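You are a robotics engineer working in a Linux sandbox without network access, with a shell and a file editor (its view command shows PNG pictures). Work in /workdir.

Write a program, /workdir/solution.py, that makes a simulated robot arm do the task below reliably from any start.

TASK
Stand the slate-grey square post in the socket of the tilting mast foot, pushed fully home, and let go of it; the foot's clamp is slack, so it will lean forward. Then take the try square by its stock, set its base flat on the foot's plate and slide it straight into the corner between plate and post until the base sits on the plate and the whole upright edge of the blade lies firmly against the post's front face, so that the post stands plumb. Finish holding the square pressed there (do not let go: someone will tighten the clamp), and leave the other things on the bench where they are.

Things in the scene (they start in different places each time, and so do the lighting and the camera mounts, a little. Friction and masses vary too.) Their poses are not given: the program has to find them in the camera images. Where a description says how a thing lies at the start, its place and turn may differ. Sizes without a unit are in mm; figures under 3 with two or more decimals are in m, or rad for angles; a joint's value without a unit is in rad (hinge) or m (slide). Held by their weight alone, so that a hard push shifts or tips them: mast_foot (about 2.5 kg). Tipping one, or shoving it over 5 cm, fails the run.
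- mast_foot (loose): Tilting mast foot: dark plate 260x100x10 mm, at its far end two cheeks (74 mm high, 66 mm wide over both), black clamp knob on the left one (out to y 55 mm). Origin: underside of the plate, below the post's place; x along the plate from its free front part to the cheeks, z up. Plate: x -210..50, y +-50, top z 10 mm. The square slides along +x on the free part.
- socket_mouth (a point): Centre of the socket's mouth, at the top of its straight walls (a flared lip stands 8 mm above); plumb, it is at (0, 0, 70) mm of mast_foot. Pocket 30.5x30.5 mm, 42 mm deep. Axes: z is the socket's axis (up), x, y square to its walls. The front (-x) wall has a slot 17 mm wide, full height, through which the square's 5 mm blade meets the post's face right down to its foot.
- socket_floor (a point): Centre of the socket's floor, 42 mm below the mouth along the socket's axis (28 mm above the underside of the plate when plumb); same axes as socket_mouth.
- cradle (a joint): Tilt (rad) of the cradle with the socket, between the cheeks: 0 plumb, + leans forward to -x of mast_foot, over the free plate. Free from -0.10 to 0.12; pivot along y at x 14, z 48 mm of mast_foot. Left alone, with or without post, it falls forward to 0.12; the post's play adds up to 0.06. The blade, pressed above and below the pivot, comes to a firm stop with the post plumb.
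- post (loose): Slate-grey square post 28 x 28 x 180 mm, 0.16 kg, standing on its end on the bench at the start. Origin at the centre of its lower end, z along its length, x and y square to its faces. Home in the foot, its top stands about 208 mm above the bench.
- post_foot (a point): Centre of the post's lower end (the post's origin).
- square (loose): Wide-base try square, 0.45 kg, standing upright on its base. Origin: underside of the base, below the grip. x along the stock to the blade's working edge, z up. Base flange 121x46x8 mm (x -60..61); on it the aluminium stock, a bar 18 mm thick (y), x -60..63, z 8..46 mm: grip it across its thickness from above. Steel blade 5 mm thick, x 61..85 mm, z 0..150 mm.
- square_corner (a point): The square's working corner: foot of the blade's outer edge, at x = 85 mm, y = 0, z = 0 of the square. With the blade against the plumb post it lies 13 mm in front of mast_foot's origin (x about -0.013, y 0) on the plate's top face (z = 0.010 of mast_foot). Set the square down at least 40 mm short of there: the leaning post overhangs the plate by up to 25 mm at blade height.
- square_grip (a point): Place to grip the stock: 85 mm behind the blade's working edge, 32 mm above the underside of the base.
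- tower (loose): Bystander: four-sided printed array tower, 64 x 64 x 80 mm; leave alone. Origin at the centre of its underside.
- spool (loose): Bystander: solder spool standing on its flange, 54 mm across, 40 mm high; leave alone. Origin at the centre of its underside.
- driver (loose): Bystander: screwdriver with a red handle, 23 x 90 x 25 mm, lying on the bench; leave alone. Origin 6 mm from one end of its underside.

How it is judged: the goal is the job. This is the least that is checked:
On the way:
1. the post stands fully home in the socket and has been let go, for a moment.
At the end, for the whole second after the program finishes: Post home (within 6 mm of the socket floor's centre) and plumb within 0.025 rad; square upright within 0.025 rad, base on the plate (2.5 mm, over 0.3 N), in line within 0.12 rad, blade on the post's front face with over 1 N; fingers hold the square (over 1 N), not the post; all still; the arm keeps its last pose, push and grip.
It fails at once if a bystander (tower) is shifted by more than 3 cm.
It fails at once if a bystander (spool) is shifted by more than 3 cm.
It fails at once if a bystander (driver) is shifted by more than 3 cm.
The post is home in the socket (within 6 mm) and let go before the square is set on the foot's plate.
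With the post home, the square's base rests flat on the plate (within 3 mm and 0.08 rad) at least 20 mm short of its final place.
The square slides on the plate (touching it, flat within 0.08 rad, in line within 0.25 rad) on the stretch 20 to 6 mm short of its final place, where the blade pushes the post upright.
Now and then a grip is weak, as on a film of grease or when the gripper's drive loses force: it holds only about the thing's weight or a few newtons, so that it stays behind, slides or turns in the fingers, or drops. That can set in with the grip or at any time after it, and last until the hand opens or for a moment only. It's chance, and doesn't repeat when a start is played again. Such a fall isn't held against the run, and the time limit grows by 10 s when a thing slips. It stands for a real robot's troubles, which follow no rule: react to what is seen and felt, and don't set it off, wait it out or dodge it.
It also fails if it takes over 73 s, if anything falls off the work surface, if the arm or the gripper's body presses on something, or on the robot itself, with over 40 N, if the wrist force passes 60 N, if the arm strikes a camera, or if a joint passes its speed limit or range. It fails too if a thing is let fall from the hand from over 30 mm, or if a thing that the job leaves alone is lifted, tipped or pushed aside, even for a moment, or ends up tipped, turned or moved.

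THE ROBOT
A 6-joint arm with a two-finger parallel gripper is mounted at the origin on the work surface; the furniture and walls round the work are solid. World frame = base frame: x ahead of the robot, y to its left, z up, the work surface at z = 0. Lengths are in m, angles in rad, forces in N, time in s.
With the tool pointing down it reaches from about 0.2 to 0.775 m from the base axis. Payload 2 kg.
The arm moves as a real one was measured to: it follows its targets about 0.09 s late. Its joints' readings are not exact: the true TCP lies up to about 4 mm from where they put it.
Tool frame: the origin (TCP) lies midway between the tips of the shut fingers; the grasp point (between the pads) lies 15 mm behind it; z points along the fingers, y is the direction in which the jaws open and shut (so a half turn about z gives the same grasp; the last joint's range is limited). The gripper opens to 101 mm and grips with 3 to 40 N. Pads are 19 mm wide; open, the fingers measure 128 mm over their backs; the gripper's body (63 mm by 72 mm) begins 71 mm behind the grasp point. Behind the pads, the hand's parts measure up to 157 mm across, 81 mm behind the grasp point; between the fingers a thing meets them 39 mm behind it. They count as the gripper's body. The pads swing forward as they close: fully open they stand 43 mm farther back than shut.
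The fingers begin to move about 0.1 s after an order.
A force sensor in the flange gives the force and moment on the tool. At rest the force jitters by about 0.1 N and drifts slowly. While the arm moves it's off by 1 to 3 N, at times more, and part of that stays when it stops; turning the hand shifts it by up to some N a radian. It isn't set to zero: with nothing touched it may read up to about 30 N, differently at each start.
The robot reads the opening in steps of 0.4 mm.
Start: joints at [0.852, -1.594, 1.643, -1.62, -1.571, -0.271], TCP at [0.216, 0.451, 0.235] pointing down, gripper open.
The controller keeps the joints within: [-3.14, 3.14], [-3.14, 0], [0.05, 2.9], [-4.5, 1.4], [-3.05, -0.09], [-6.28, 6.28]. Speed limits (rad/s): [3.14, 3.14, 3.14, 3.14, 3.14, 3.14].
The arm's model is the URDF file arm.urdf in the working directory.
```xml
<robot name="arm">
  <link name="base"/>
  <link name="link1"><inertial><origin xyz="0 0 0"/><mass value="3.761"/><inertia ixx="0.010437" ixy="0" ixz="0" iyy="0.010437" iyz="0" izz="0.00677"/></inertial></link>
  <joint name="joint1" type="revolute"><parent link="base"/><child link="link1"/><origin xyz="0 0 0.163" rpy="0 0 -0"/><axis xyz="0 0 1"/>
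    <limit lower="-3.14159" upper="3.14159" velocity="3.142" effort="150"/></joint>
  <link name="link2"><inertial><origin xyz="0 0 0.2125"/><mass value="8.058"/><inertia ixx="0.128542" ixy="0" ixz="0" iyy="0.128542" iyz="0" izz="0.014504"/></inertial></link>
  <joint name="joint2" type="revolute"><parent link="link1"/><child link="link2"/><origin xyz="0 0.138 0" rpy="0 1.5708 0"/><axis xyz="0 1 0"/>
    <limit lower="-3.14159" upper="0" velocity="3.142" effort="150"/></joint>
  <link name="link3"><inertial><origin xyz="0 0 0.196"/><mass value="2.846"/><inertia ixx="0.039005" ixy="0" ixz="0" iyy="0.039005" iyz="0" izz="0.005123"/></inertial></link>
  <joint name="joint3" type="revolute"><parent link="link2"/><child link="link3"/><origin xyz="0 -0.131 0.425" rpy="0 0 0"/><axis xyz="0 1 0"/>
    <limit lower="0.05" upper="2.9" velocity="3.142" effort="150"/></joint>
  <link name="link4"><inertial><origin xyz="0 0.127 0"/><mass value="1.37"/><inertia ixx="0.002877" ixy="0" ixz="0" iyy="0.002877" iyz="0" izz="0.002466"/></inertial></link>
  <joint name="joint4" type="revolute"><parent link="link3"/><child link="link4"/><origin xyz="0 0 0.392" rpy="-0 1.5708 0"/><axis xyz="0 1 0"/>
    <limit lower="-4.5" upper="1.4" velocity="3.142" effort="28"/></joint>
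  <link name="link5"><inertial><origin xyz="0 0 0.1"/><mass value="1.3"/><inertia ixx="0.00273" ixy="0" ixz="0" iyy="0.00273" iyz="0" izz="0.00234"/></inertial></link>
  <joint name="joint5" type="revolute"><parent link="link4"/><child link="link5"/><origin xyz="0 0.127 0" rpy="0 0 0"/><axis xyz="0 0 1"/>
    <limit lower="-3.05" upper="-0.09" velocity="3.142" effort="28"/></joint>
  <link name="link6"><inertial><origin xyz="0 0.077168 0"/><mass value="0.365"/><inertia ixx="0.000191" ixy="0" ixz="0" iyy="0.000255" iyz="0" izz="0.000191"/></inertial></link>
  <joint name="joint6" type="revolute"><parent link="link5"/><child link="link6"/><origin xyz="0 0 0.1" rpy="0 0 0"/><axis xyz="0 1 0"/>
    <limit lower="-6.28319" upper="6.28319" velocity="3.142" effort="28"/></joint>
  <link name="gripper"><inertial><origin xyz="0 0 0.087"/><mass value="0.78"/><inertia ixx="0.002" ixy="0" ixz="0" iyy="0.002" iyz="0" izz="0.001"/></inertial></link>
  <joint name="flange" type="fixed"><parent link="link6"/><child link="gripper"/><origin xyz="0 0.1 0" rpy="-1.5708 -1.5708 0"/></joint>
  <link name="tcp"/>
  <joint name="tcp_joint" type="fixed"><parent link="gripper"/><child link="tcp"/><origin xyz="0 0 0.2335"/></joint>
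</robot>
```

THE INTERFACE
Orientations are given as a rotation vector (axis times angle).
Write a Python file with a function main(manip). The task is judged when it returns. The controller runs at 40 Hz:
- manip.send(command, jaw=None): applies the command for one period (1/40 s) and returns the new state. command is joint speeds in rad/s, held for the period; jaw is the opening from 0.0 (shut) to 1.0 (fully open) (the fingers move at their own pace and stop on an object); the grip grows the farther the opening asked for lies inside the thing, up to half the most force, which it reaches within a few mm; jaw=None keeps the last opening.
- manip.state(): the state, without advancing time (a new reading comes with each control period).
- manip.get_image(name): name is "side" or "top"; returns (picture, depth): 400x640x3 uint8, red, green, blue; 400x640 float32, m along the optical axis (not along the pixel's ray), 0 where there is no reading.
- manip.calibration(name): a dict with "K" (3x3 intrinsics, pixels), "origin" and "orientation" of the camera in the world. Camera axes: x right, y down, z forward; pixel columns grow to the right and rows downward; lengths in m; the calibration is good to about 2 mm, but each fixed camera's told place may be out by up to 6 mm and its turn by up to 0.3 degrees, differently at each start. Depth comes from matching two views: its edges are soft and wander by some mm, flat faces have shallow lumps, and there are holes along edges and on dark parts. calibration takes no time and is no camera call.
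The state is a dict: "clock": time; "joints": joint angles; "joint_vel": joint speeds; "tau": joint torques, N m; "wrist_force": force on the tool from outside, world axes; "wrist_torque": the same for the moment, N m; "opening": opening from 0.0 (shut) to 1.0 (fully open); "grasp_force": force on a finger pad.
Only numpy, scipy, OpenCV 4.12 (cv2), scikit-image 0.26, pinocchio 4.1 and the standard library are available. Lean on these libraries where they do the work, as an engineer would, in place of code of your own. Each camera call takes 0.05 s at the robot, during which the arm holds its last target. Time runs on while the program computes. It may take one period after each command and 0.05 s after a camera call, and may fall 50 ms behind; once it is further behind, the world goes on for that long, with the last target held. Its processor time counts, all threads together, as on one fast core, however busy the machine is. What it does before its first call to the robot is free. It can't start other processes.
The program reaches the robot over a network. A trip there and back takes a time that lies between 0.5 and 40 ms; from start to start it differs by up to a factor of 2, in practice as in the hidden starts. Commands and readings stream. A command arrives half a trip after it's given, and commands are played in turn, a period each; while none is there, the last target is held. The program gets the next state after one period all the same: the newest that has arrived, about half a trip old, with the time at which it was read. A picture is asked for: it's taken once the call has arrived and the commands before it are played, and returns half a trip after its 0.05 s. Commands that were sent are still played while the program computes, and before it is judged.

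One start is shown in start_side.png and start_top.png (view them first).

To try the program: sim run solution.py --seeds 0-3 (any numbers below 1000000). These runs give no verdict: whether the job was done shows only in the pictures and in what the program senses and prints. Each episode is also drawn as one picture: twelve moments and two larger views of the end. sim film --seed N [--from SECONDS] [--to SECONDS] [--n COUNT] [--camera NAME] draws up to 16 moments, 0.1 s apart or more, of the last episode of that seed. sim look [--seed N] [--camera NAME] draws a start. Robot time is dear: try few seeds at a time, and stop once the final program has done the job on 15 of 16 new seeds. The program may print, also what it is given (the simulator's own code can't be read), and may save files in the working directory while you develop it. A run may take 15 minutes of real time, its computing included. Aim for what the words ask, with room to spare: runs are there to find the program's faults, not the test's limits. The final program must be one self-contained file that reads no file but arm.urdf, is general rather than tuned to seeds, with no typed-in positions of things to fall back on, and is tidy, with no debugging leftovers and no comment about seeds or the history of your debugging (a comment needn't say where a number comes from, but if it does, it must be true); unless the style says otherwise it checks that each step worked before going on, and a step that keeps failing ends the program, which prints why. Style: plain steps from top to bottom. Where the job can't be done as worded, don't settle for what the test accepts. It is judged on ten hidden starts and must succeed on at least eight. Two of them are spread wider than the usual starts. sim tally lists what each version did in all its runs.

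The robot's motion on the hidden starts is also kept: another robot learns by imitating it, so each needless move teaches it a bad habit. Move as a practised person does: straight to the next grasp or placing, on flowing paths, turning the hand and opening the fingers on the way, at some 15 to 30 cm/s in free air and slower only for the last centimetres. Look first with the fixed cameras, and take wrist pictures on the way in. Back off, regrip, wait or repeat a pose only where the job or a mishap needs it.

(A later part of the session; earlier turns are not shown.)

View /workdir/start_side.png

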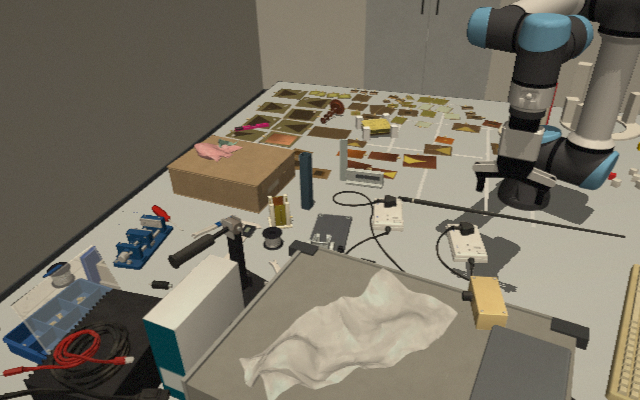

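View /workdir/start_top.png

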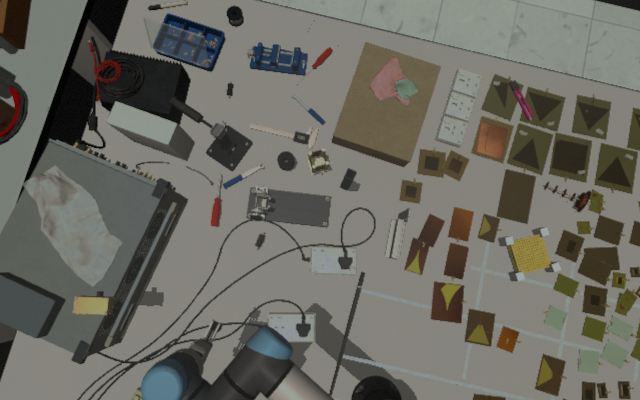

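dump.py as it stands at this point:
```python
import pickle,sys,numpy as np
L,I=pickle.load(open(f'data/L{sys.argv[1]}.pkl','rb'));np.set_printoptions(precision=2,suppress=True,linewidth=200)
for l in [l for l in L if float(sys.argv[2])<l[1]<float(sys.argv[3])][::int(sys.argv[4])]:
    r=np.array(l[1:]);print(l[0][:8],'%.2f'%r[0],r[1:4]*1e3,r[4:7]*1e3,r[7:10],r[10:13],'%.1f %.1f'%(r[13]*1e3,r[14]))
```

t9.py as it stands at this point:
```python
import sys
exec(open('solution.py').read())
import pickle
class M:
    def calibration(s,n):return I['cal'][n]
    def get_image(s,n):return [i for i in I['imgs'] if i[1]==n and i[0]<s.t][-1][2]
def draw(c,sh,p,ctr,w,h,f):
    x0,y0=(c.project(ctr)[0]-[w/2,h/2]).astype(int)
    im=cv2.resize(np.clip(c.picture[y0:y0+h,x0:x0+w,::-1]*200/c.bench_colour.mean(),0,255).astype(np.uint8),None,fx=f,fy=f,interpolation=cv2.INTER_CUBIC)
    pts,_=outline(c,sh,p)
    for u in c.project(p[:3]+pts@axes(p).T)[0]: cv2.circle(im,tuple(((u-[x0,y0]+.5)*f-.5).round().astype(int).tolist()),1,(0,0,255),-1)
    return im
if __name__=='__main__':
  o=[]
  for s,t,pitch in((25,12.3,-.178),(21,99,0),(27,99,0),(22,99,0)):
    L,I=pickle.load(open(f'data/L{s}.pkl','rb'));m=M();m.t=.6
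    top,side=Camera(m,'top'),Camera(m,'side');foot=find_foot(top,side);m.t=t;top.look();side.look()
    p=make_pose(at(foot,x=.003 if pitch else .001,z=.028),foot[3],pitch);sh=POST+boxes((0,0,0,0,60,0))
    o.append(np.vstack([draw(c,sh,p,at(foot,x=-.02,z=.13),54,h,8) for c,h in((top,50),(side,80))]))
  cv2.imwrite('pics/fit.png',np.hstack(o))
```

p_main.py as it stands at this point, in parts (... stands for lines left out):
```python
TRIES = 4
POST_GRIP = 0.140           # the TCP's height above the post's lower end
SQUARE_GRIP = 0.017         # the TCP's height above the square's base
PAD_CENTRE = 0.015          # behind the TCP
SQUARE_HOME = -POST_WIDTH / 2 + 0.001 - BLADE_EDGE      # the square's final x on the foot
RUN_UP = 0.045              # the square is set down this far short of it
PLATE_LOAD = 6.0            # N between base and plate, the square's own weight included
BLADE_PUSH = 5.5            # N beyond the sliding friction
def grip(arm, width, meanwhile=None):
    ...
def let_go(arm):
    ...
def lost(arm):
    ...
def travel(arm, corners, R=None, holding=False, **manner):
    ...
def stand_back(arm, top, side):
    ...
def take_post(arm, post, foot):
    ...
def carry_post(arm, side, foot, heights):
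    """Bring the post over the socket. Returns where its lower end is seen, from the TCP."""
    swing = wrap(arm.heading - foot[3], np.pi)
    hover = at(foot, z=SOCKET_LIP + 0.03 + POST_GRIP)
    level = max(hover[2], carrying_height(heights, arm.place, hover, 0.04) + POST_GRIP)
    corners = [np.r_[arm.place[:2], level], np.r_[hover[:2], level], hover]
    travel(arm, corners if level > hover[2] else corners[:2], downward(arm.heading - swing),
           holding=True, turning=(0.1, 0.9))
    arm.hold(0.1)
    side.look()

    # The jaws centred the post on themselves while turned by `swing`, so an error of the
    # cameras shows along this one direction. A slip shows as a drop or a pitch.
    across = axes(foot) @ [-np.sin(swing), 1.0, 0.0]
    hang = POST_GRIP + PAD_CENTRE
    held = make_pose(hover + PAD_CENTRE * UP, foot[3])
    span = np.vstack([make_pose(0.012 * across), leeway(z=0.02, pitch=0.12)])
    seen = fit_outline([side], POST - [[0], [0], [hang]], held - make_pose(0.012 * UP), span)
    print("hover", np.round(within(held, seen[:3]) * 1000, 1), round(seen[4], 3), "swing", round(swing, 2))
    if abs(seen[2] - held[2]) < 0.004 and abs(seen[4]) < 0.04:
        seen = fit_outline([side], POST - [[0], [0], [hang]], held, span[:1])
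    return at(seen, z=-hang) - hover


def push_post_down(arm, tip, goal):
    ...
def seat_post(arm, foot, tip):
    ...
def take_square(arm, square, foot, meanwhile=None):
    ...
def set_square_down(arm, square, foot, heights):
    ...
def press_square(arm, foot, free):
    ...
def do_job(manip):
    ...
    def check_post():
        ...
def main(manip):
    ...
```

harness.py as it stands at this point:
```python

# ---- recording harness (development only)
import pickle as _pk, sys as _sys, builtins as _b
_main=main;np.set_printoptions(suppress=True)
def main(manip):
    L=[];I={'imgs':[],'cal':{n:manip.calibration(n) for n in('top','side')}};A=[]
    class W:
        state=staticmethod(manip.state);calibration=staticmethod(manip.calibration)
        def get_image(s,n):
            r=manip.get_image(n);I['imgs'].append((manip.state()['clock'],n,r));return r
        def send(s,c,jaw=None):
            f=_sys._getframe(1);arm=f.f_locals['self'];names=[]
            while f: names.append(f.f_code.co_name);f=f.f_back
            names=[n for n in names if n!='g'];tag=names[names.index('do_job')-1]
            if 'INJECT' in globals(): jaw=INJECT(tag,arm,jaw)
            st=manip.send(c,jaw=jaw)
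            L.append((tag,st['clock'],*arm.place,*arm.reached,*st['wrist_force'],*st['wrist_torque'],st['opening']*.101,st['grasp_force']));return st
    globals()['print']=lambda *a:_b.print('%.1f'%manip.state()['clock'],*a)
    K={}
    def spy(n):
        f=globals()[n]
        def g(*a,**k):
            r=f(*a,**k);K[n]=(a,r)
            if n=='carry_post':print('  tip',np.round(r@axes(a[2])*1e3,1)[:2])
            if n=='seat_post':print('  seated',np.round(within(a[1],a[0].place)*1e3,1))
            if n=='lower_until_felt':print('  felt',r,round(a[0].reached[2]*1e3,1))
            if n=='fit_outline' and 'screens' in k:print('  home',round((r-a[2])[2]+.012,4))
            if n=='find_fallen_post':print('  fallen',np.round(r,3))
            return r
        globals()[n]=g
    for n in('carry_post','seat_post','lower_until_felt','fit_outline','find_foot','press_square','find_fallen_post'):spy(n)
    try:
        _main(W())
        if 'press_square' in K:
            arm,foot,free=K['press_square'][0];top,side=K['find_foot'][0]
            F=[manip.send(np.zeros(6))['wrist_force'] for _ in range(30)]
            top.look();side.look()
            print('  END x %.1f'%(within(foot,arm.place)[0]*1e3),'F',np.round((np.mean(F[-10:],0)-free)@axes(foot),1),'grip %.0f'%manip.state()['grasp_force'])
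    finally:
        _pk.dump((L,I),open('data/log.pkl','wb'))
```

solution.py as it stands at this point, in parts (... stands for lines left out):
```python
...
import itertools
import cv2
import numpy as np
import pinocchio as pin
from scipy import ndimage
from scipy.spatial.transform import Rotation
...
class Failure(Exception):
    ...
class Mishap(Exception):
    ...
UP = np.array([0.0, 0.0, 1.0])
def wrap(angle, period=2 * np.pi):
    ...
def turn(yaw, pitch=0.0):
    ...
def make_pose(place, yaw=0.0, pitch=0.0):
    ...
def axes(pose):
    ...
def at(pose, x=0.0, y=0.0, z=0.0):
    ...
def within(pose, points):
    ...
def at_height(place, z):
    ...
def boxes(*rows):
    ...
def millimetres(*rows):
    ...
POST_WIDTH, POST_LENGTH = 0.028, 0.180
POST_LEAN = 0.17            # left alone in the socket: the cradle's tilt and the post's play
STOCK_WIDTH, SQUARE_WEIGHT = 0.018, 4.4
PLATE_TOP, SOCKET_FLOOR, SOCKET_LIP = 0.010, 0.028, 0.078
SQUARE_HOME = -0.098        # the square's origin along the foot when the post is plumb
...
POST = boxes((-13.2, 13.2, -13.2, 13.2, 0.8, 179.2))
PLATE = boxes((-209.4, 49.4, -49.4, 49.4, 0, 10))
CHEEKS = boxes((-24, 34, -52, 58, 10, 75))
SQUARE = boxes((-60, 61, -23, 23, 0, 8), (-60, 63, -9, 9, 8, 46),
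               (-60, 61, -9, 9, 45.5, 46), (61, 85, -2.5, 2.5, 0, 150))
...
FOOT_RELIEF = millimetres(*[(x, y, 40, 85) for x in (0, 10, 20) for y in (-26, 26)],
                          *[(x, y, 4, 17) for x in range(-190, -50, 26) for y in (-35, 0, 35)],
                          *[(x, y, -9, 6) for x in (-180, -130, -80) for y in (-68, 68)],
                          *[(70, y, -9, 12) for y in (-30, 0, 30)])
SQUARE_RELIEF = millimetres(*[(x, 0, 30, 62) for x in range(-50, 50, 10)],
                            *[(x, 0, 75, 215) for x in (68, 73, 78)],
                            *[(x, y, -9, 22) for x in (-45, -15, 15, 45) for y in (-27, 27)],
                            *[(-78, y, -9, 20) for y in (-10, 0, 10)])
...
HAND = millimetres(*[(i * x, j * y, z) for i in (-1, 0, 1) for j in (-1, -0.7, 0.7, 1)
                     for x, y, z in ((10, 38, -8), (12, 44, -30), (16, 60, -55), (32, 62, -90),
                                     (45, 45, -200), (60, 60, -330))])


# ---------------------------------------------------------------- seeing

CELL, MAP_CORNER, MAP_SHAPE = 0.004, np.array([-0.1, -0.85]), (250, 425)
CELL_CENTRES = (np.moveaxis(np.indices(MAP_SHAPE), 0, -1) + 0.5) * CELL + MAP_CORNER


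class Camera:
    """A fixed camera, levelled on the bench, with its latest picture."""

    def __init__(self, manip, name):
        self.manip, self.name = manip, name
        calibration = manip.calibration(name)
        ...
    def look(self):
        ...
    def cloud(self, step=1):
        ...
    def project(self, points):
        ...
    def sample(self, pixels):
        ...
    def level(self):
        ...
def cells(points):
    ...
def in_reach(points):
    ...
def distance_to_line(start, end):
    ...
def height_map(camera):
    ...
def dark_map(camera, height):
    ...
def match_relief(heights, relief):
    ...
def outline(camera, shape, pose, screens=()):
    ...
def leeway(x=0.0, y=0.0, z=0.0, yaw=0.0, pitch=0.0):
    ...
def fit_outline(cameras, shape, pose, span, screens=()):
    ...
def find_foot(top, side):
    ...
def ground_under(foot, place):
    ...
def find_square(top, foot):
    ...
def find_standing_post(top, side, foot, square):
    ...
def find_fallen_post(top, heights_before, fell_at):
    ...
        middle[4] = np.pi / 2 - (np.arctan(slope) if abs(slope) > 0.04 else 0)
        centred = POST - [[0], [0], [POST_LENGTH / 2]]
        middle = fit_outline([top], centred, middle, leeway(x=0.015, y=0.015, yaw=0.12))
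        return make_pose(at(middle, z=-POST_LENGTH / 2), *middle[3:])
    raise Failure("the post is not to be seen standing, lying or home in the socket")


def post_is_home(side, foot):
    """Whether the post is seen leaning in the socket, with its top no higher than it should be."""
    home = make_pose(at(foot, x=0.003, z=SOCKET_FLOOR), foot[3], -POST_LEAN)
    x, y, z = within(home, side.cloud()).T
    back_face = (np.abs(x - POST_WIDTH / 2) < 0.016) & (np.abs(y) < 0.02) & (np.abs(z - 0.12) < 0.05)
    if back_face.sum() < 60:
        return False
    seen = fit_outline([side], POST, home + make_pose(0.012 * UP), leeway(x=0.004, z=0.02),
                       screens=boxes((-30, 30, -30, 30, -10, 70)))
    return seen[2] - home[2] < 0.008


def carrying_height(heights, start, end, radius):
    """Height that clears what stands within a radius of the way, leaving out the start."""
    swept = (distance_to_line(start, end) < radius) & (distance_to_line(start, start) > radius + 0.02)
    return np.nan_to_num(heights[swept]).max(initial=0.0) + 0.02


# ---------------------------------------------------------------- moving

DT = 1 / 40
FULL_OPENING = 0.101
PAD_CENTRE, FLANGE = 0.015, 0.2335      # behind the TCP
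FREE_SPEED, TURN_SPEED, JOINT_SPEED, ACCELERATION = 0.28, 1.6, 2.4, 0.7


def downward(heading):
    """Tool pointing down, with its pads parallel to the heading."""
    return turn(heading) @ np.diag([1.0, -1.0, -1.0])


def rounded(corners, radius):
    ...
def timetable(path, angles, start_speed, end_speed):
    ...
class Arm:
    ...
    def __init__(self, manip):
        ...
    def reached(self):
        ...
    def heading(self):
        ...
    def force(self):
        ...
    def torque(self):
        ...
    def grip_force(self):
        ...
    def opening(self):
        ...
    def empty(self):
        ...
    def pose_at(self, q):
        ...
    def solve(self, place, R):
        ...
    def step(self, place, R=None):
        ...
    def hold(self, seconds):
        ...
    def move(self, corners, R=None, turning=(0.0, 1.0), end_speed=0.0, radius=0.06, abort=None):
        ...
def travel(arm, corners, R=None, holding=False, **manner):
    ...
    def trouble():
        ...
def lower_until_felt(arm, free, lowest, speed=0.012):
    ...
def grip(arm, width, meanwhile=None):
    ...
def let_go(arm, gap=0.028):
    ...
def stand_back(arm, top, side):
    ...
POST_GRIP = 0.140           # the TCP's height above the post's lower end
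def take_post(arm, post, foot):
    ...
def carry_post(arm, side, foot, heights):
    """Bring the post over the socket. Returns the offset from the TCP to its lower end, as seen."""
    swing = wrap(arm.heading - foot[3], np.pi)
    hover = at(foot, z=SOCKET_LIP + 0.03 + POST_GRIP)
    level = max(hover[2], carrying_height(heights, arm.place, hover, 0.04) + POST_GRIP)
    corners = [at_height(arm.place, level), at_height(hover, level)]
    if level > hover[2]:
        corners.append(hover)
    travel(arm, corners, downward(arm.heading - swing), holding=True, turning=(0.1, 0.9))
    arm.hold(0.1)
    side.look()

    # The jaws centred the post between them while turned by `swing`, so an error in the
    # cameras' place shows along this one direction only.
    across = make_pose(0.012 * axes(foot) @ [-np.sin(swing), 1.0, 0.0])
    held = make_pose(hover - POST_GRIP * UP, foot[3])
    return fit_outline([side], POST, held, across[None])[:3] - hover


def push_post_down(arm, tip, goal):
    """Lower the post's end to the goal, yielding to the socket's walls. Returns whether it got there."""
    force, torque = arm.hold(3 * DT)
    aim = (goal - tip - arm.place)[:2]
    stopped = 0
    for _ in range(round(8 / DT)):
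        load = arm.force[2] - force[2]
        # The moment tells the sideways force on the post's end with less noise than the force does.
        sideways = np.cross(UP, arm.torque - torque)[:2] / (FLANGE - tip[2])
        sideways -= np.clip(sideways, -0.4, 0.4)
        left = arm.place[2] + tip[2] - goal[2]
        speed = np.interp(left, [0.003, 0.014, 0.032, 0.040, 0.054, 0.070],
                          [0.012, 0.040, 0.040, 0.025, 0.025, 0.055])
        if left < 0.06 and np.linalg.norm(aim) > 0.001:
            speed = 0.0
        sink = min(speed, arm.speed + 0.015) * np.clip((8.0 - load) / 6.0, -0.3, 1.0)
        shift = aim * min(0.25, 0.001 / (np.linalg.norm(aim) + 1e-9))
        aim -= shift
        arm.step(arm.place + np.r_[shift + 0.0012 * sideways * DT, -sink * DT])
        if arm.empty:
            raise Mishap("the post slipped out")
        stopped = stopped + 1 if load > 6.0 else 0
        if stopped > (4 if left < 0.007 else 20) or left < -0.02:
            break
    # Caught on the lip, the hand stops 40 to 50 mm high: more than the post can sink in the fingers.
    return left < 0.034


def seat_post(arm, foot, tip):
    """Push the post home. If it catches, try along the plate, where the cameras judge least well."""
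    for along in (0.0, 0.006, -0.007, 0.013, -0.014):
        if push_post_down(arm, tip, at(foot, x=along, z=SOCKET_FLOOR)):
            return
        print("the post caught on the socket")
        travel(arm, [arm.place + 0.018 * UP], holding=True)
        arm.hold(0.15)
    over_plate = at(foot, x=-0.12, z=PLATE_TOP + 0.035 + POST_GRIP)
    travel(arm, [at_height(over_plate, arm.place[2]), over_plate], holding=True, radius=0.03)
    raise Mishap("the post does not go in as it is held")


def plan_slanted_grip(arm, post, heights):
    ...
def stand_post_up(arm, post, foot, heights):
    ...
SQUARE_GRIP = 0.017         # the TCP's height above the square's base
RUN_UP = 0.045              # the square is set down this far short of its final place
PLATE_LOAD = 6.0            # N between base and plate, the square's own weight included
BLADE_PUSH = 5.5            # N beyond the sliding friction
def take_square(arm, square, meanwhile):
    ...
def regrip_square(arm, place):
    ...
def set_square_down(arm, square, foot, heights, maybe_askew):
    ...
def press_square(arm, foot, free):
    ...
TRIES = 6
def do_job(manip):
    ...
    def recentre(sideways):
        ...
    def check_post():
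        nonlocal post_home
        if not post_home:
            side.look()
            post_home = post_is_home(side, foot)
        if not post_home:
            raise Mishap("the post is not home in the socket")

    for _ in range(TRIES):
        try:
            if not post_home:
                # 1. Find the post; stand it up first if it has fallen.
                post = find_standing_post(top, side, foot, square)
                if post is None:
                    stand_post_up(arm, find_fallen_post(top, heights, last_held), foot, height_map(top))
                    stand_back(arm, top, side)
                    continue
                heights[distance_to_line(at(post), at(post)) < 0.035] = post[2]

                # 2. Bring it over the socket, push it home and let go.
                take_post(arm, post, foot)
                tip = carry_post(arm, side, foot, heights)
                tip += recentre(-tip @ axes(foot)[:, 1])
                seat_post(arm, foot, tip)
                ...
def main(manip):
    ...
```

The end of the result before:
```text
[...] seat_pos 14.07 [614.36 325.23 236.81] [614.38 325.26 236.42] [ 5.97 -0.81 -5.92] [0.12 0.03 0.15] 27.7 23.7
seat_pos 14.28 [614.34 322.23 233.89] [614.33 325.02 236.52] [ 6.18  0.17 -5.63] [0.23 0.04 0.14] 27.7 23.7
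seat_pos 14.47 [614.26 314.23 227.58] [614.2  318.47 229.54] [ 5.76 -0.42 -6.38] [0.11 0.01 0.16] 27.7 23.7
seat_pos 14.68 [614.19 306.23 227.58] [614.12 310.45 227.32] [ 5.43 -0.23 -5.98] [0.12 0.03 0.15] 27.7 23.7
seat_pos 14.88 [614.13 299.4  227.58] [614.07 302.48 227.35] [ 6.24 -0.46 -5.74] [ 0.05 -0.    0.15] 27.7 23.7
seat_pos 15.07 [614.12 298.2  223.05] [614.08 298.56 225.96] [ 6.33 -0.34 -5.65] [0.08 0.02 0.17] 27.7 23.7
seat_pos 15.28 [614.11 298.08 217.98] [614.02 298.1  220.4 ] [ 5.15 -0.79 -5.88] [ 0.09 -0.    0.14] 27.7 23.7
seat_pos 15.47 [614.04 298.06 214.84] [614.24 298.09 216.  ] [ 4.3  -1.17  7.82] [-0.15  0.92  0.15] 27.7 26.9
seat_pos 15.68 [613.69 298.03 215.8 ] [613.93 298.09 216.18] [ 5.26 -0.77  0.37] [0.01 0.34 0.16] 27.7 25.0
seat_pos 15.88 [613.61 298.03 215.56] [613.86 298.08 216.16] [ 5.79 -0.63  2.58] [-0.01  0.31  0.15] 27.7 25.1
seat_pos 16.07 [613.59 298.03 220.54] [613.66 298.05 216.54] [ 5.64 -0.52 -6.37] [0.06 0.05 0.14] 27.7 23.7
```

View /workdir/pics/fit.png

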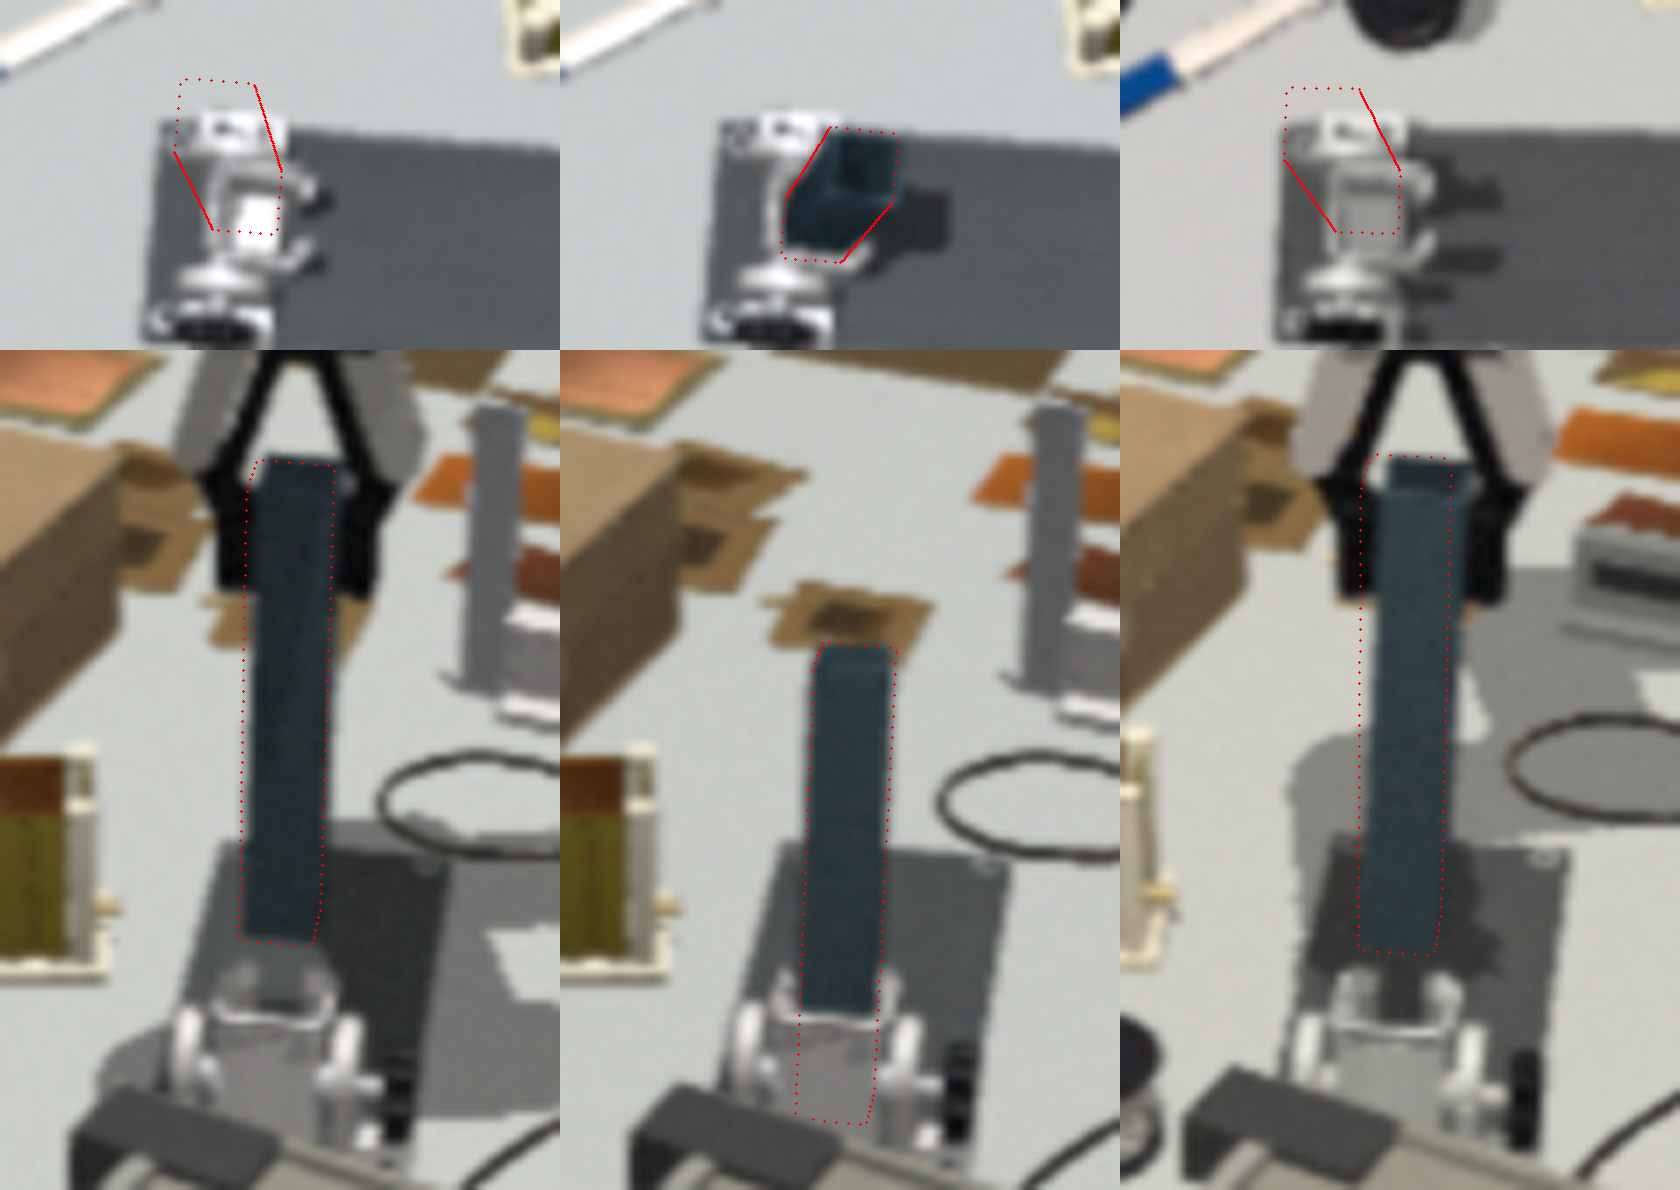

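```bash
cd /workdir; python dump.py 112 3.9 4.5 2; python dump.py 112 6.3 6.8 1; sim film --seed 112 --from 6.2 --to 7.8 --n 4; cat > t13.py <<'E'
from t9 import *
import t9,glob
for fn in sorted(glob.glob('data/L*.pkl')):
    L,t9.I=pickle.load(open(fn,'rb'));m=M();m.t=.6
    top,side=Camera(m,'top'),Camera(m,'side');foot=find_foot(top,side)
    m.t=([l[1] for l in L if l[0]=='set_square_down']+[99])[0];side.look()
    home = make_pose(at(foot, x=0.003, z=SOCKET_FLOOR), foot[3], -POST_LEAN)
    x,y,z=within(home,side.cloud()).T;k=(abs(x)<.03)&(abs(y)<.012)&(z>.07)&(z<.26)
    print(fn[6:-4],np.round(np.sort(z[k])[[-1,-6,-15]]*1e3),end='; ')
E
python t13.py
```

```text
take_pos 3.92 [632.7 -41.8 140. ] [632.66 -41.78 139.96] [ 5.82 -0.78 -4.1 ] [ 0.11 -0.02  0.16] 53.5 0.0
take_pos 3.98 [632.7 -41.8 140. ] [632.69 -41.78 139.98] [ 5.74 -0.93 -3.96] [0.09 0.   0.16] 47.2 0.0
take_pos 4.03 [632.7 -41.8 140. ] [632.74 -41.81 140.02] [ 5.82 -1.03 -3.99] [ 0.1  -0.06  0.17] 40.9 0.1
take_pos 4.08 [632.7 -41.8 140. ] [632.74 -41.81 140.03] [ 6.09 -0.79 -3.98] [ 0.08 -0.08  0.18] 34.7 0.1
take_pos 4.12 [632.7 -41.8 140. ] [632.73 -41.8  140.03] [10.79 -0.91  2.22] [ 0.05 -1.72  0.17] 28.8 18.2
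take_pos 4.17 [632.7 -41.8 140. ] [632.94 -41.83 140.26] [ 6.29 -0.98 -1.88] [ 0.07 -0.12  0.17] 28.4 18.3
take_pos 4.22 [632.7 -41.8 140. ] [632.83 -41.83 140.18] [ 6.04 -1.   -2.45] [ 0.07 -0.11  0.18] 28.4 18.3
carry_po 4.28 [632.7  -41.8  141.13] [632.83 -41.84 140.2 ] [ 6.43 -0.69 -3.72] [ 0.07 -0.16  0.16] 28.4 18.4
carry_po 4.33 [632.7  -41.8  143.51] [632.71 -41.79 140.36] [ 6.17 -0.98 -6.44] [0.11 0.01 0.18] 28.4 17.9
carry_po 4.38 [632.7  -41.8  147.84] [632.48 -41.73 141.11] [ 5.78 -0.74 -7.05] [ 0.11 -0.02  0.17] 28.4 17.9
carry_po 4.42 [632.7  -41.8  153.92] [632.38 -41.71 143.36] [ 5.86 -0.21 -7.54] [0.14 0.   0.17] 28.4 17.9
carry_po 4.47 [632.7  -41.8  161.75] [632.36 -41.7  147.42] [ 5.64 -0.6  -8.89] [0.14 0.01 0.15] 28.4 17.9
carry_po 6.33 [610.39 312.57 248.  ] [610.51 308.5  247.72] [ 5.35 -0.4  -6.05] [0.24 0.04 0.12] 28.4 17.9
carry_po 6.35 [610.36 313.05 248.  ] [610.42 309.9  247.72] [ 5.8  -0.6  -5.81] [0.21 0.02 0.13] 28.4 17.9
carry_po 6.38 [610.36 313.05 248.  ] [610.34 310.97 247.7 ] [ 5.32 -0.22 -6.09] [0.17 0.02 0.14] 28.4 17.9
carry_po 6.40 [610.36 313.05 248.  ] [610.3  311.76 247.69] [ 5.32 -0.32 -6.2 ] [0.21 0.05 0.12] 28.4 17.9
carry_po 6.42 [610.36 313.05 248.  ] [610.27 312.34 247.69] [ 5.   -0.39 -6.11] [0.19 0.04 0.12] 28.4 17.9
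carry_po 6.45 [610.36 313.05 248.  ] [610.25 312.71 247.71] [ 4.99 -0.79 -6.05] [0.15 0.03 0.12] 28.4 17.9
seat_pos 6.53 [610.36 313.05 248.  ] [610.25 312.91 247.7 ] [ 5.95 -0.8  -6.07] [ 0.09 -0.06  0.12] 27.7 23.7
seat_pos 6.55 [610.36 313.05 248.  ] [610.21 313.07 247.7 ] [ 5.56 -0.97 -6.02] [ 0.11 -0.01  0.14] 27.7 23.8
seat_pos 6.58 [610.36 313.05 248.  ] [610.25 313.06 247.71] [ 5.61 -0.4  -6.13] [0.12 0.01 0.12] 27.7 23.8
seat_pos 6.60 [611.33 312.82 247.62] [610.26 313.07 247.73] [ 5.44 -0.85 -5.89] [0.12 0.05 0.13] 27.7 23.8
seat_pos 6.62 [612.13 312.63 246.25] [610.28 313.05 247.74] [ 4.55 -0.79 -6.14] [0.11 0.14 0.12] 27.7 23.8
seat_pos 6.65 [612.73 312.49 244.88] [610.42 312.96 247.72] [ 4.79 -0.08 -5.84] [0.15 0.12 0.13] 27.7 23.8
seat_pos 6.67 [613.18 312.38 243.5 ] [610.81 312.92 247.53] [ 5.19 -0.17 -5.5 ] [0.14 0.05 0.12] 27.7 23.8
seat_pos 6.70 [613.52 312.3  242.13] [611.38 312.84 247.02] [ 5.61 -0.87 -5.32] [ 0.1  -0.    0.12] 27.7 23.8
seat_pos 6.72 [613.77 312.24 240.75] [611.98 312.72 246.13] [ 6.11 -0.77 -5.71] [ 0.09 -0.02  0.13] 27.7 23.8
seat_pos 6.75 [613.96 312.2  239.38] [612.49 312.57 244.95] [ 5.76 -0.28 -6.03] [ 0.1  -0.01  0.14] 27.7 23.8
seat_pos 6.78 [614.1  312.16 238.  ] [612.9  312.45 243.59] [ 6.   -0.71 -5.46] [ 0.08 -0.02  0.15] 27.7 23.8
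picture: /workdir/pics/part_3_112.png
1 [173. 172. 171.]; 100 [177. 176. 175.]; 101 [173. 171. 170.]; 102 [175. 174. 172.]; 103 [175. 173. 172.]; 104 [173. 172. 171.]; 105 [175. 174. 173.]; 106 [175. 173. 171.]; 107 [176. 174. 173.]; 108 [175. 174. 172.]; 109 [174. 171. 169.]; 110 [177. 176. 175.]; 111 [172. 171. 170.]; 112 [176. 176. 174.]; 113 [175. 174. 172.]; 114 [176. 175. 174.]; 115 [178. 176. 175.]; 2 [175. 174. 172.]; 20 [177. 176. 175.]; 21 [173. 173. 172.]; 22 [177. 175. 174.]; 23 [172. 171. 169.]; 24 [175. 174. 173.]; 25 [174. 173. 171.]; 26 [174. 172. 171.]; 27 [177. 175. 173.]; 3 [177. 175. 174.]; 30 [171. 170. 168.]; 31 [174. 172. 171.]; 32 [175. 173. 173.]; 33 [170. 169. 167.]; 34 [172. 171. 168.]; 35 [173. 171. 170.]; 36 [174. 173. 172.]; 37 [174. 172. 172.]; 4 [175. 173. 171.]; 5 [176. 175. 173.]; 6 [176. 173. 173.]; 7 [175. 173. 172.]; 8 [176. 175. 175.]; 9 [176. 174. 172.];
```

```bash
cd /workdir; cat > t14.py <<'E'
from t9 import *
import t9,glob
r=[]
for fn in sorted(glob.glob('data/L*.pkl')):
    L,t9.I=pickle.load(open(fn,'rb'));m=M();m.t=.6
    top,side=Camera(m,'top'),Camera(m,'side');foot=find_foot(top,side)
    m.t=[l[1] for l in L if l[0]=='seat_post'][0];side.look()
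    held=make_pose(at(foot,z=.108),foot[3]);held=fit_outline([side],POST,held,make_pose(.012*axes(foot)[:,1])[None])
    x,y,z=within(held,side.cloud()).T;k=(abs(x-.012)<.04)&(abs(y)<.007)&(z>.02)&(z<.13)
    a,b=np.polyfit(z[k],x[k],1);r+=[(a,b,np.median(x[k]))]
    print(fn[6:-4],k.sum(),'%.3f tip %.1f med %.1f'%(a,b*1e3,np.median(x[k])*1e3),end='; ')
print(np.median(r,0),np.std(r,0))
E
python t14.py
```

View /workdir/pics/part_3_112.png

```text
1 184 -0.012 tip 11.3 med 11.0; 100 212 -0.011 tip 6.8 med 7.9; 101 200 -0.012 tip 9.4 med 8.7; 102 229 0.041 tip 6.3 med 9.9; 103 169 0.020 tip 11.6 med 13.6; 104 226 0.028 tip 3.3 med 6.7; 105 222 0.001 tip 13.0 med 13.3; 106 238 -0.006 tip 4.1 med 5.4; 107 184 0.071 tip 3.5 med 10.3; 108 179 -0.058 tip 10.8 med 6.7; 109 198 0.011 tip 3.1 med 4.6; 110 195 0.093 tip 2.0 med 10.1; 111 213 -0.018 tip 8.2 med 8.0; 112 211 0.004 tip 4.8 med 6.4; 113 187 0.031 tip 5.9 med 9.6; 114 214 0.008 tip 4.5 med 5.5; 115 225 -0.011 tip 7.8 med 7.5; 2 202 0.010 tip 3.0 med 5.4; 20 208 -0.024 tip 14.2 med 12.8; 21 219 0.015 tip 12.0 med 13.3; 22 232 0.019 tip 0.1 med 2.4; 23 239 0.013 tip -2.8 med -1.3; 24 190 -0.030 tip 12.2 med 10.0; 25 211 0.026 tip 5.5 med 7.6; 26 240 0.017 tip -0.2 med 3.1; 27 205 -0.006 tip 11.9 med 11.7; 3 182 -0.004 tip 8.5 med 8.9; 30 205 0.015 tip 9.1 med 10.2; 31 194 -0.019 tip 6.4 med 5.4; 32 173 0.018 tip 6.4 med 8.0; 33 200 -0.011 tip 9.8 med 9.3; 34 222 -0.009 tip 13.2 med 13.1; 35 220 -0.049 tip 8.7 med 6.1; 36 210 -0.028 tip 10.0 med 8.9; 37 213 0.094 tip -1.0 med 6.6; 4 205 -0.002 tip 11.5 med 12.6; 5 192 0.015 tip 7.9 med 9.9; 6 203 0.040 tip -1.1 med 3.3; 7 206 0.021 tip 11.4 med 14.0; 8 226 0.059 tip 2.4 med 9.6; 9 205 0.021 tip 4.3 med 6.7; [0.00974157 0.00675489 0.00868217] [0.03164057 0.00439083 0.00335353]
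```

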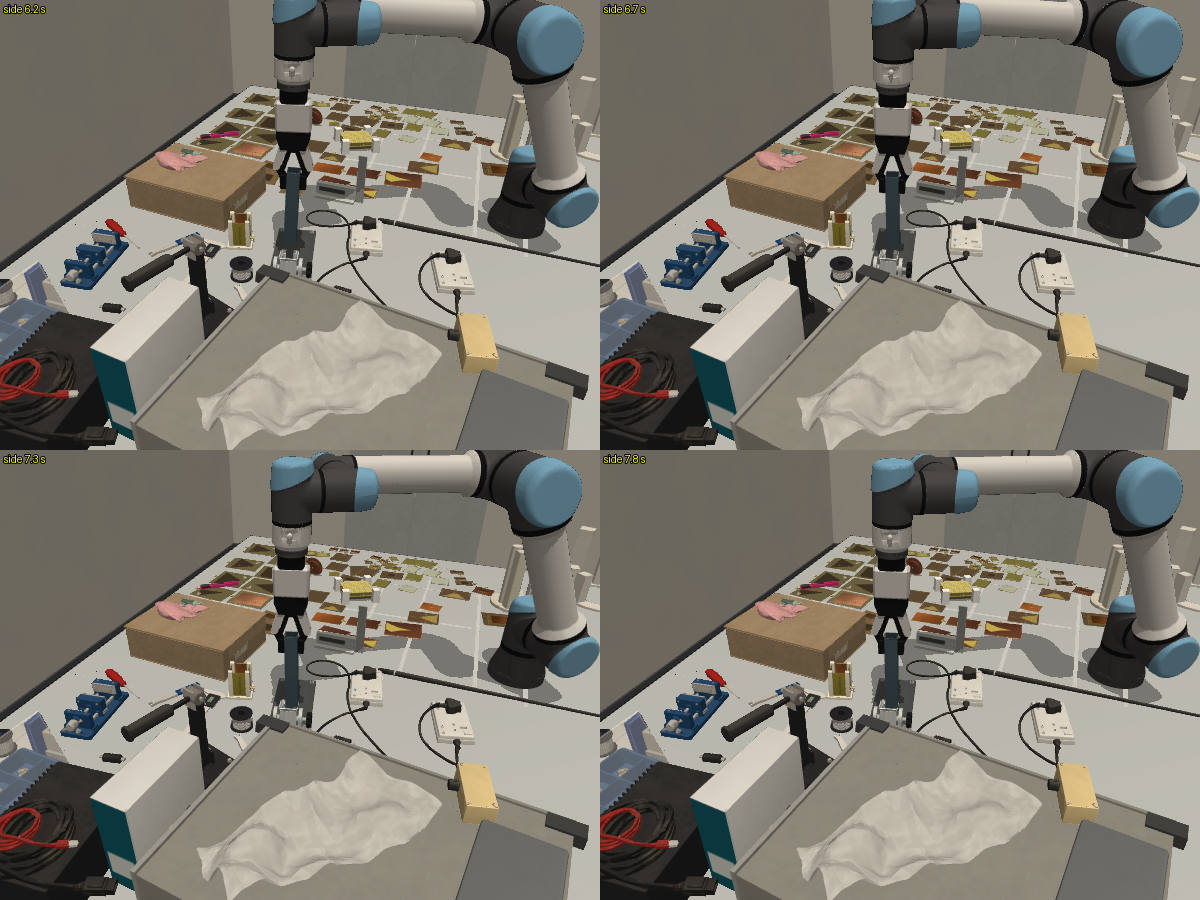

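```bash
cd /workdir; sim film --seed 112 --from 6.3 --to 6.4 --n 1;sim film --seed 112 --from 6.55 --to 6.65 --n 1; sim film --seed 112 --from 7.7 --to 7.8 --n 1;  sim film --seed 112 --from 15.7 --to 15.8 --n 1; sim film --seed 112 --from 27.0 --to 27.1 --n 1; python - <<'E'
import cv2,numpy as np
o=[]
for k in range(4,9):
    im=cv2.imread(f'pics/part_{k}_112.png');print(im.shape);f=im.shape[0]/450
    o.append(cv2.resize(im[int(150*f):int(290*f),int(268*f):int(318*f)],(350,980),interpolation=cv2.INTER_CUBIC))
cv2.imwrite('pics/fit.png',np.clip(np.hstack(o)*1.5,0,255).astype(np.uint8))
E
```

View /workdir/pics/fit.png

```text
picture: /workdir/pics/part_4_112.png
picture: /workdir/pics/part_5_112.png
picture: /workdir/pics/part_6_112.png
picture: /workdir/pics/part_7_112.png
picture: /workdir/pics/part_8_112.png
(450, 1200, 3)
(450, 1200, 3)
(450, 1200, 3)
(450, 1200, 3)
(450, 1200, 3)
```

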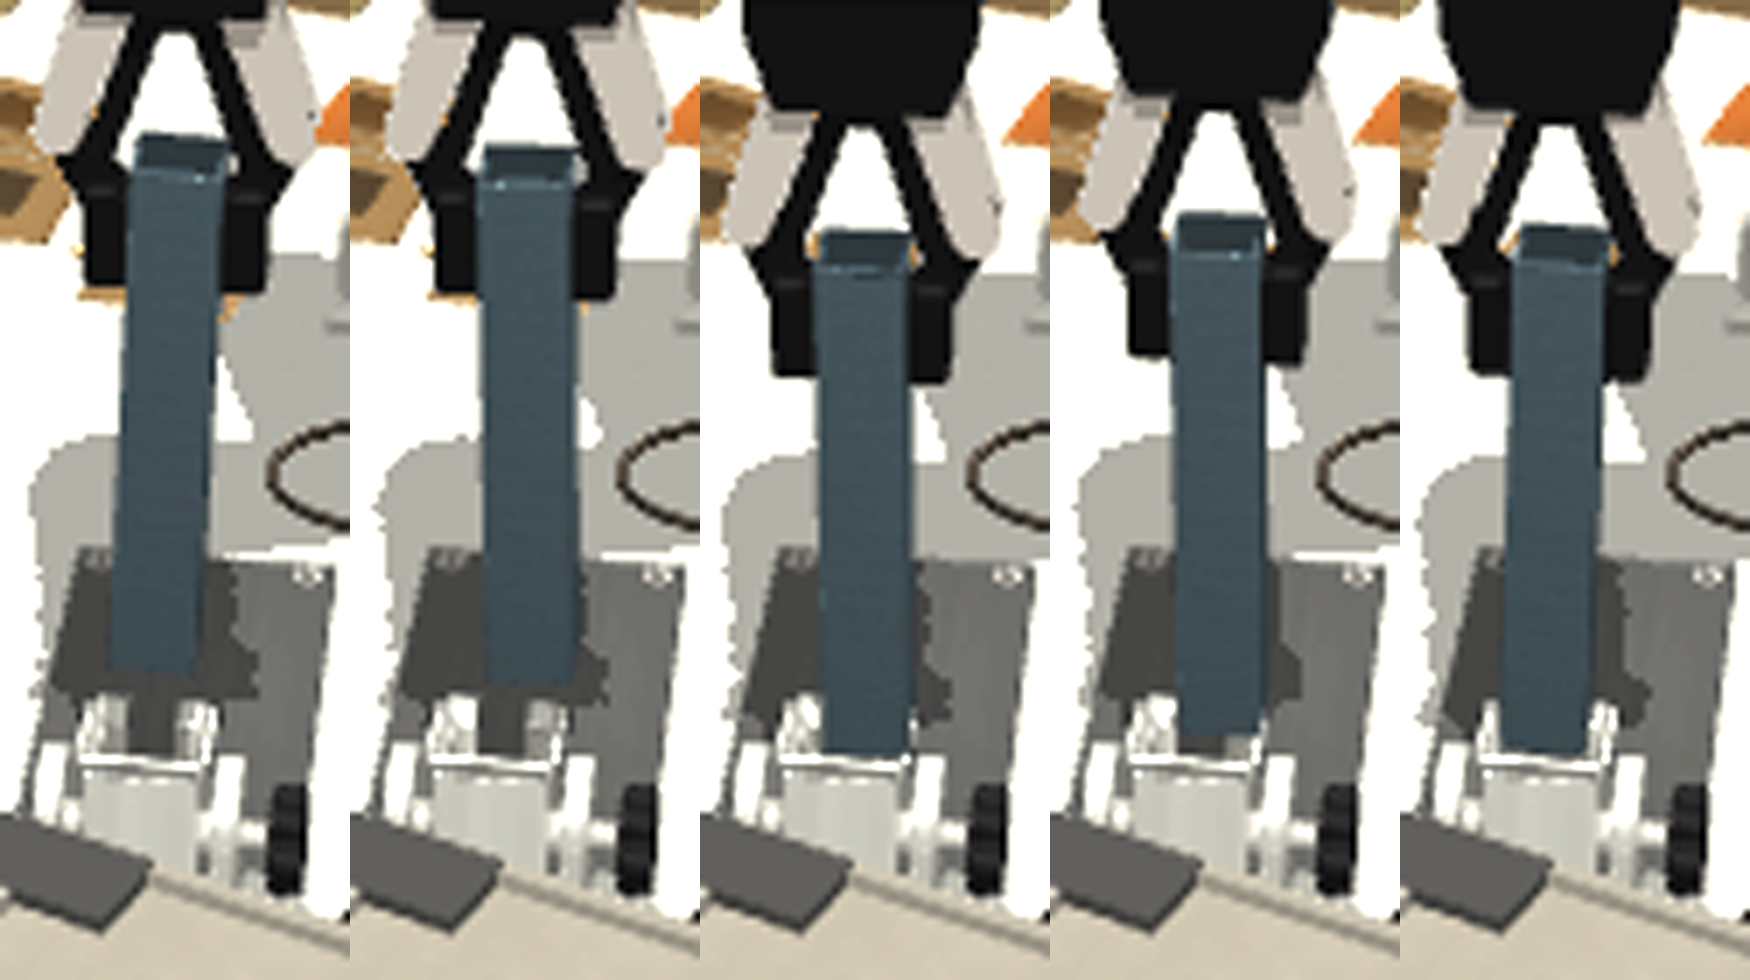

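```bash
cd /workdir; python - <<'E'
s=open('solution.py').read()
def rep(a,b):
    global s
    assert s.count(a)==1,a
    s=s.replace(a,b)
a=s.index("def post_is_home");b=s.index("def carrying_height")
s=s[:a]+'''def post_is_home(side, foot):
    """Whether the post is seen leaning in the socket, with its top where it should be."""
    home = make_pose(at(foot, x=0.003, z=SOCKET_FLOOR), foot[3], -POST_LEAN)
    x, y, z = within(home, side.cloud()).T
    z = np.sort(z[(np.abs(x - 0.005) < 0.025) & (np.abs(y) < 0.012) & (z > 0.07) & (z < 0.26)])
    return len(z) > 60 and abs(z[-10] + DEPTH_SHRINK - POST_LENGTH) < 0.012


def find_post_end(side, foot, guess, across):
    """Place of the held post's lower end, which may lie off the guess in one direction."""
    sideways_on = make_pose(guess, foot[3] + np.pi / 2)      # so that pitch is a roll between the pads
    span = np.vstack([make_pose(0.012 * across), leeway(pitch=0.035)])
    return fit_outline([side], POST, sideways_on, span)[:3]


def range_post_end(side, foot, guess):
    """Correct a guess at the held post's lower end along the plate, roughly, by its depth."""
    held = make_pose(guess, foot[3])
    x, y, z = within(held, side.cloud()).T
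    face = (np.abs(x - 0.01) < 0.04) & (np.abs(y) < 0.009) & (z > 0.02) & (z < 0.13)
    if face.sum() < 60:
        return guess
    return at(held, x=np.polyfit(z[face], x[face], 1)[1] + DEPTH_SHRINK - POST_WIDTH / 2)


'''+s[b:]
rep("CELL_CENTRES = (","DEPTH_SHRINK = 0.007        # soft edges make the post's surface read this far inside it\nCELL_CENTRES = (")
s=s.replace("DEPTH_SHRINK = 0.007        # soft edges make the post's surface read this far inside it\n","",1)
rep("+ 0.5) * CELL + MAP_CORNER\n","+ 0.5) * CELL + MAP_CORNER\nDEPTH_SHRINK = 0.007        # in the soft depth pictures the post's surface reads this far inside it\n")
rep('''    across = make_pose(0.012 * axes(foot) @ [-np.sin(swing), 1.0, 0.0])
    held = make_pose(hover - POST_GRIP * UP, foot[3])
    return fit_outline([side], POST, held, across[None])[:3] - hover
''','''    across = axes(foot) @ [-np.sin(swing), 1.0, 0.0]
    return find_post_end(side, foot, hover - POST_GRIP * UP, across) - hover
''')
a=s.index("def seat_post");b=s.index("    over_plate =")
s=s[:a]+'''def seat_post(arm, side, foot, tip):
    """Push the post home. If it catches, lift it clear, see how it hangs now and aim again."""
    for along in (0.0, 0.0, 0.008, -0.008):
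        if push_post_down(arm, tip, at(foot, x=along, z=SOCKET_FLOOR)):
            return
        print("the post caught on the socket")
        travel(arm, [arm.place + 0.022 * UP], holding=True)
        arm.hold(0.1)
        side.look()
        end = range_post_end(side, foot, arm.place + tip)
        tip = find_post_end(side, foot, end, axes(foot)[:, 1]) - arm.place
'''+s[b:]
rep("seat_post(arm, foot, tip)\n                recentre","seat_post(arm, side, foot, tip)\n                recentre")
rep("if left < 0.06 and np.linalg.norm(aim) > 0.001:","if left < 0.062 and np.linalg.norm(aim) > 0.001:")
open('solution.py','w').write(s)
h=open('harness.py').read().replace("within(a[1],a[0].place)","within(a[2],a[0].place)").replace("            if n=='find_fallen","            if n=='find_post_end':print('  end',np.round(within(a[1],r)*1e3,1))\n            if n=='find_fallen").replace("'find_fallen_post'):spy","'find_fallen_post','find_post_end'):spy");open('harness.py','w').write(h)
E
cat > t15.py <<'E'
from t9 import *
import t9,glob
for fn in sorted(glob.glob('data/L*.pkl')):
    L,t9.I=pickle.load(open(fn,'rb'));m=M();m.t=.6
    top,side=Camera(m,'top'),Camera(m,'side');foot=find_foot(top,side);h0=post_is_home(side,foot)
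    S=[l for l in L if l[0]=='seat_post'];m.t=S[0][1];side.look()
    g=at(foot,z=.108);a=axes(foot)[:,1];e2=within(foot,find_post_end(side,foot,g,a))[1]
    e1=within(foot,fit_outline([side],POST,make_pose(g,foot[3]),make_pose(.012*a)[None])[:3])[1]
    rx=[within(foot,range_post_end(side,foot,at(foot,x=d,z=.108)))[0] for d in(0,-.02,.02)]
    m.t=([l[1] for l in L if l[0]=='set_square_down']+[99])[0];side.look();h=post_is_home(side,foot)
    f2=foot.copy();f2[2]-=.02
    print(fn[6:-4],'1D %.1f 2D %.1f seated %.1f'%(e1*1e3,e2*1e3,-within(foot,np.array(S[-1][2:5]))[1]*1e3),np.round(np.array(rx)*1e3),h0,h,post_is_home(side,f2))
E
python t15.py
```

```text
1 1D 2.1 2D 1.2 seated 2.6 [ 2. -2.  3.] False True False
100 1D 1.2 2D 1.2 seated 0.9 [-1. -2.  2.] False True False
101 1D 3.3 2D 1.2 seated 3.2 [1. 1. 2.] False True False
102 1D -0.6 2D 0.6 seated 0.1 [0. 0. 0.] False True False
103 1D 1.2 2D -0.6 seated 3.3 [4. 4. 5.] False True False
104 1D 3.3 2D 2.4 seated 4.2 [-2. -3. -2.] False True False
105 1D 0.3 2D -0.3 seated 0.3 [3. 2. 5.] False True False
106 1D 3.3 2D 2.4 seated 3.0 [-2. -2. -1.] False True False
107 1D 3.3 2D 4.8 seated 3.3 [-6. -6. -3.] False True False
108 1D -0.6 2D -0.9 seated -1.1 [ 2. -1.  4.] False True False
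109 1D 2.1 2D 1.5 seated 4.3 [-5. -6. -5.] False True False
110 1D 3.3 2D 2.1 seated 3.6 [-5. -4. -0.] False True False
111 1D 0.6 2D 0.6 seated 0.5 [0. 0. 1.] False True False
112 1D 4.2 2D 0.9 seated 4.8 [-1. -1. -0.] False True False
113 1D -2.1 2D -0.9 seated -2.8 [-0. -0.  0.] False True False
114 1D 3.6 2D 2.1 seated 3.5 [-4. -4. -3.] False True False
115 1D 3.3 2D 0.6 seated 3.4 [-1. -1. -1.] False True False
2 1D 0.9 2D 0.3 seated 8.0 [ -7. -11.  -5.] False True False
20 1D -0.3 2D 0.6 seated -0.6 [7. 7. 7.] False True False
21 1D 1.8 2D 0.6 seated 2.4 [3. 3. 3.] False True False
22 1D 4.8 2D 4.2 seated 4.4 [-3. -3. -3.] False True False
23 1D 3.0 2D 2.1 seated 2.9 [-9. -9. -8.] False True False
24 1D 3.0 2D 2.1 seated 3.9 [5. 5. 3.] False True False
25 1D 2.7 2D 0.6 seated 2.8 [-3. -3. -3.] False True False
26 1D 6.6 2D 5.1 seated 6.1 [-6. -6. -5.] False True False
27 1D 0.3 2D -1.5 seated 1.2 [3. 3. 4.] False True False
3 1D 0.3 2D 0.0 seated 1.3 [-1. -1.  0.] False True False
30 1D 1.5 2D 2.1 seated 1.7 [1. 0. 1.] False True False
31 1D 1.2 2D 0.6 seated 1.3 [-2. -3. -1.] False True False
32 1D 1.2 2D 1.2 seated 0.9 [-1. -5. -2.] False True False
33 1D 0.9 2D 0.3 seated 1.3 [ 2. -1.  2.] False True False
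34 1D 5.1 2D 2.1 seated 5.0 [2. 2. 3.] False True False
35 1D 2.4 2D 2.1 seated 2.3 [-2. -3.  1.] False True False
36 1D 2.7 2D 1.8 seated 2.9 [1. 0. 0.] False True False
37 1D -1.8 2D 0.0 seated -0.9 [-10. -10.  -7.] False True False
4 1D 1.2 2D 0.9 seated 1.5 [3. 3. 4.] False True False
5 1D 1.8 2D 0.9 seated 2.1 [-1. -4. -0.] False True False
6 1D 5.1 2D 5.1 seated 5.0 [-5. -5. -4.] False True False
7 1D 3.0 2D 2.1 seated 3.7 [4. 3. 3.] False True False
8 1D 0.3 2D 0.3 seated 0.2 [ -7. -10.  -3.] False True False
9 1D -1.8 2D -0.6 seated -3.8 [-7. -7. -3.] False True False
```

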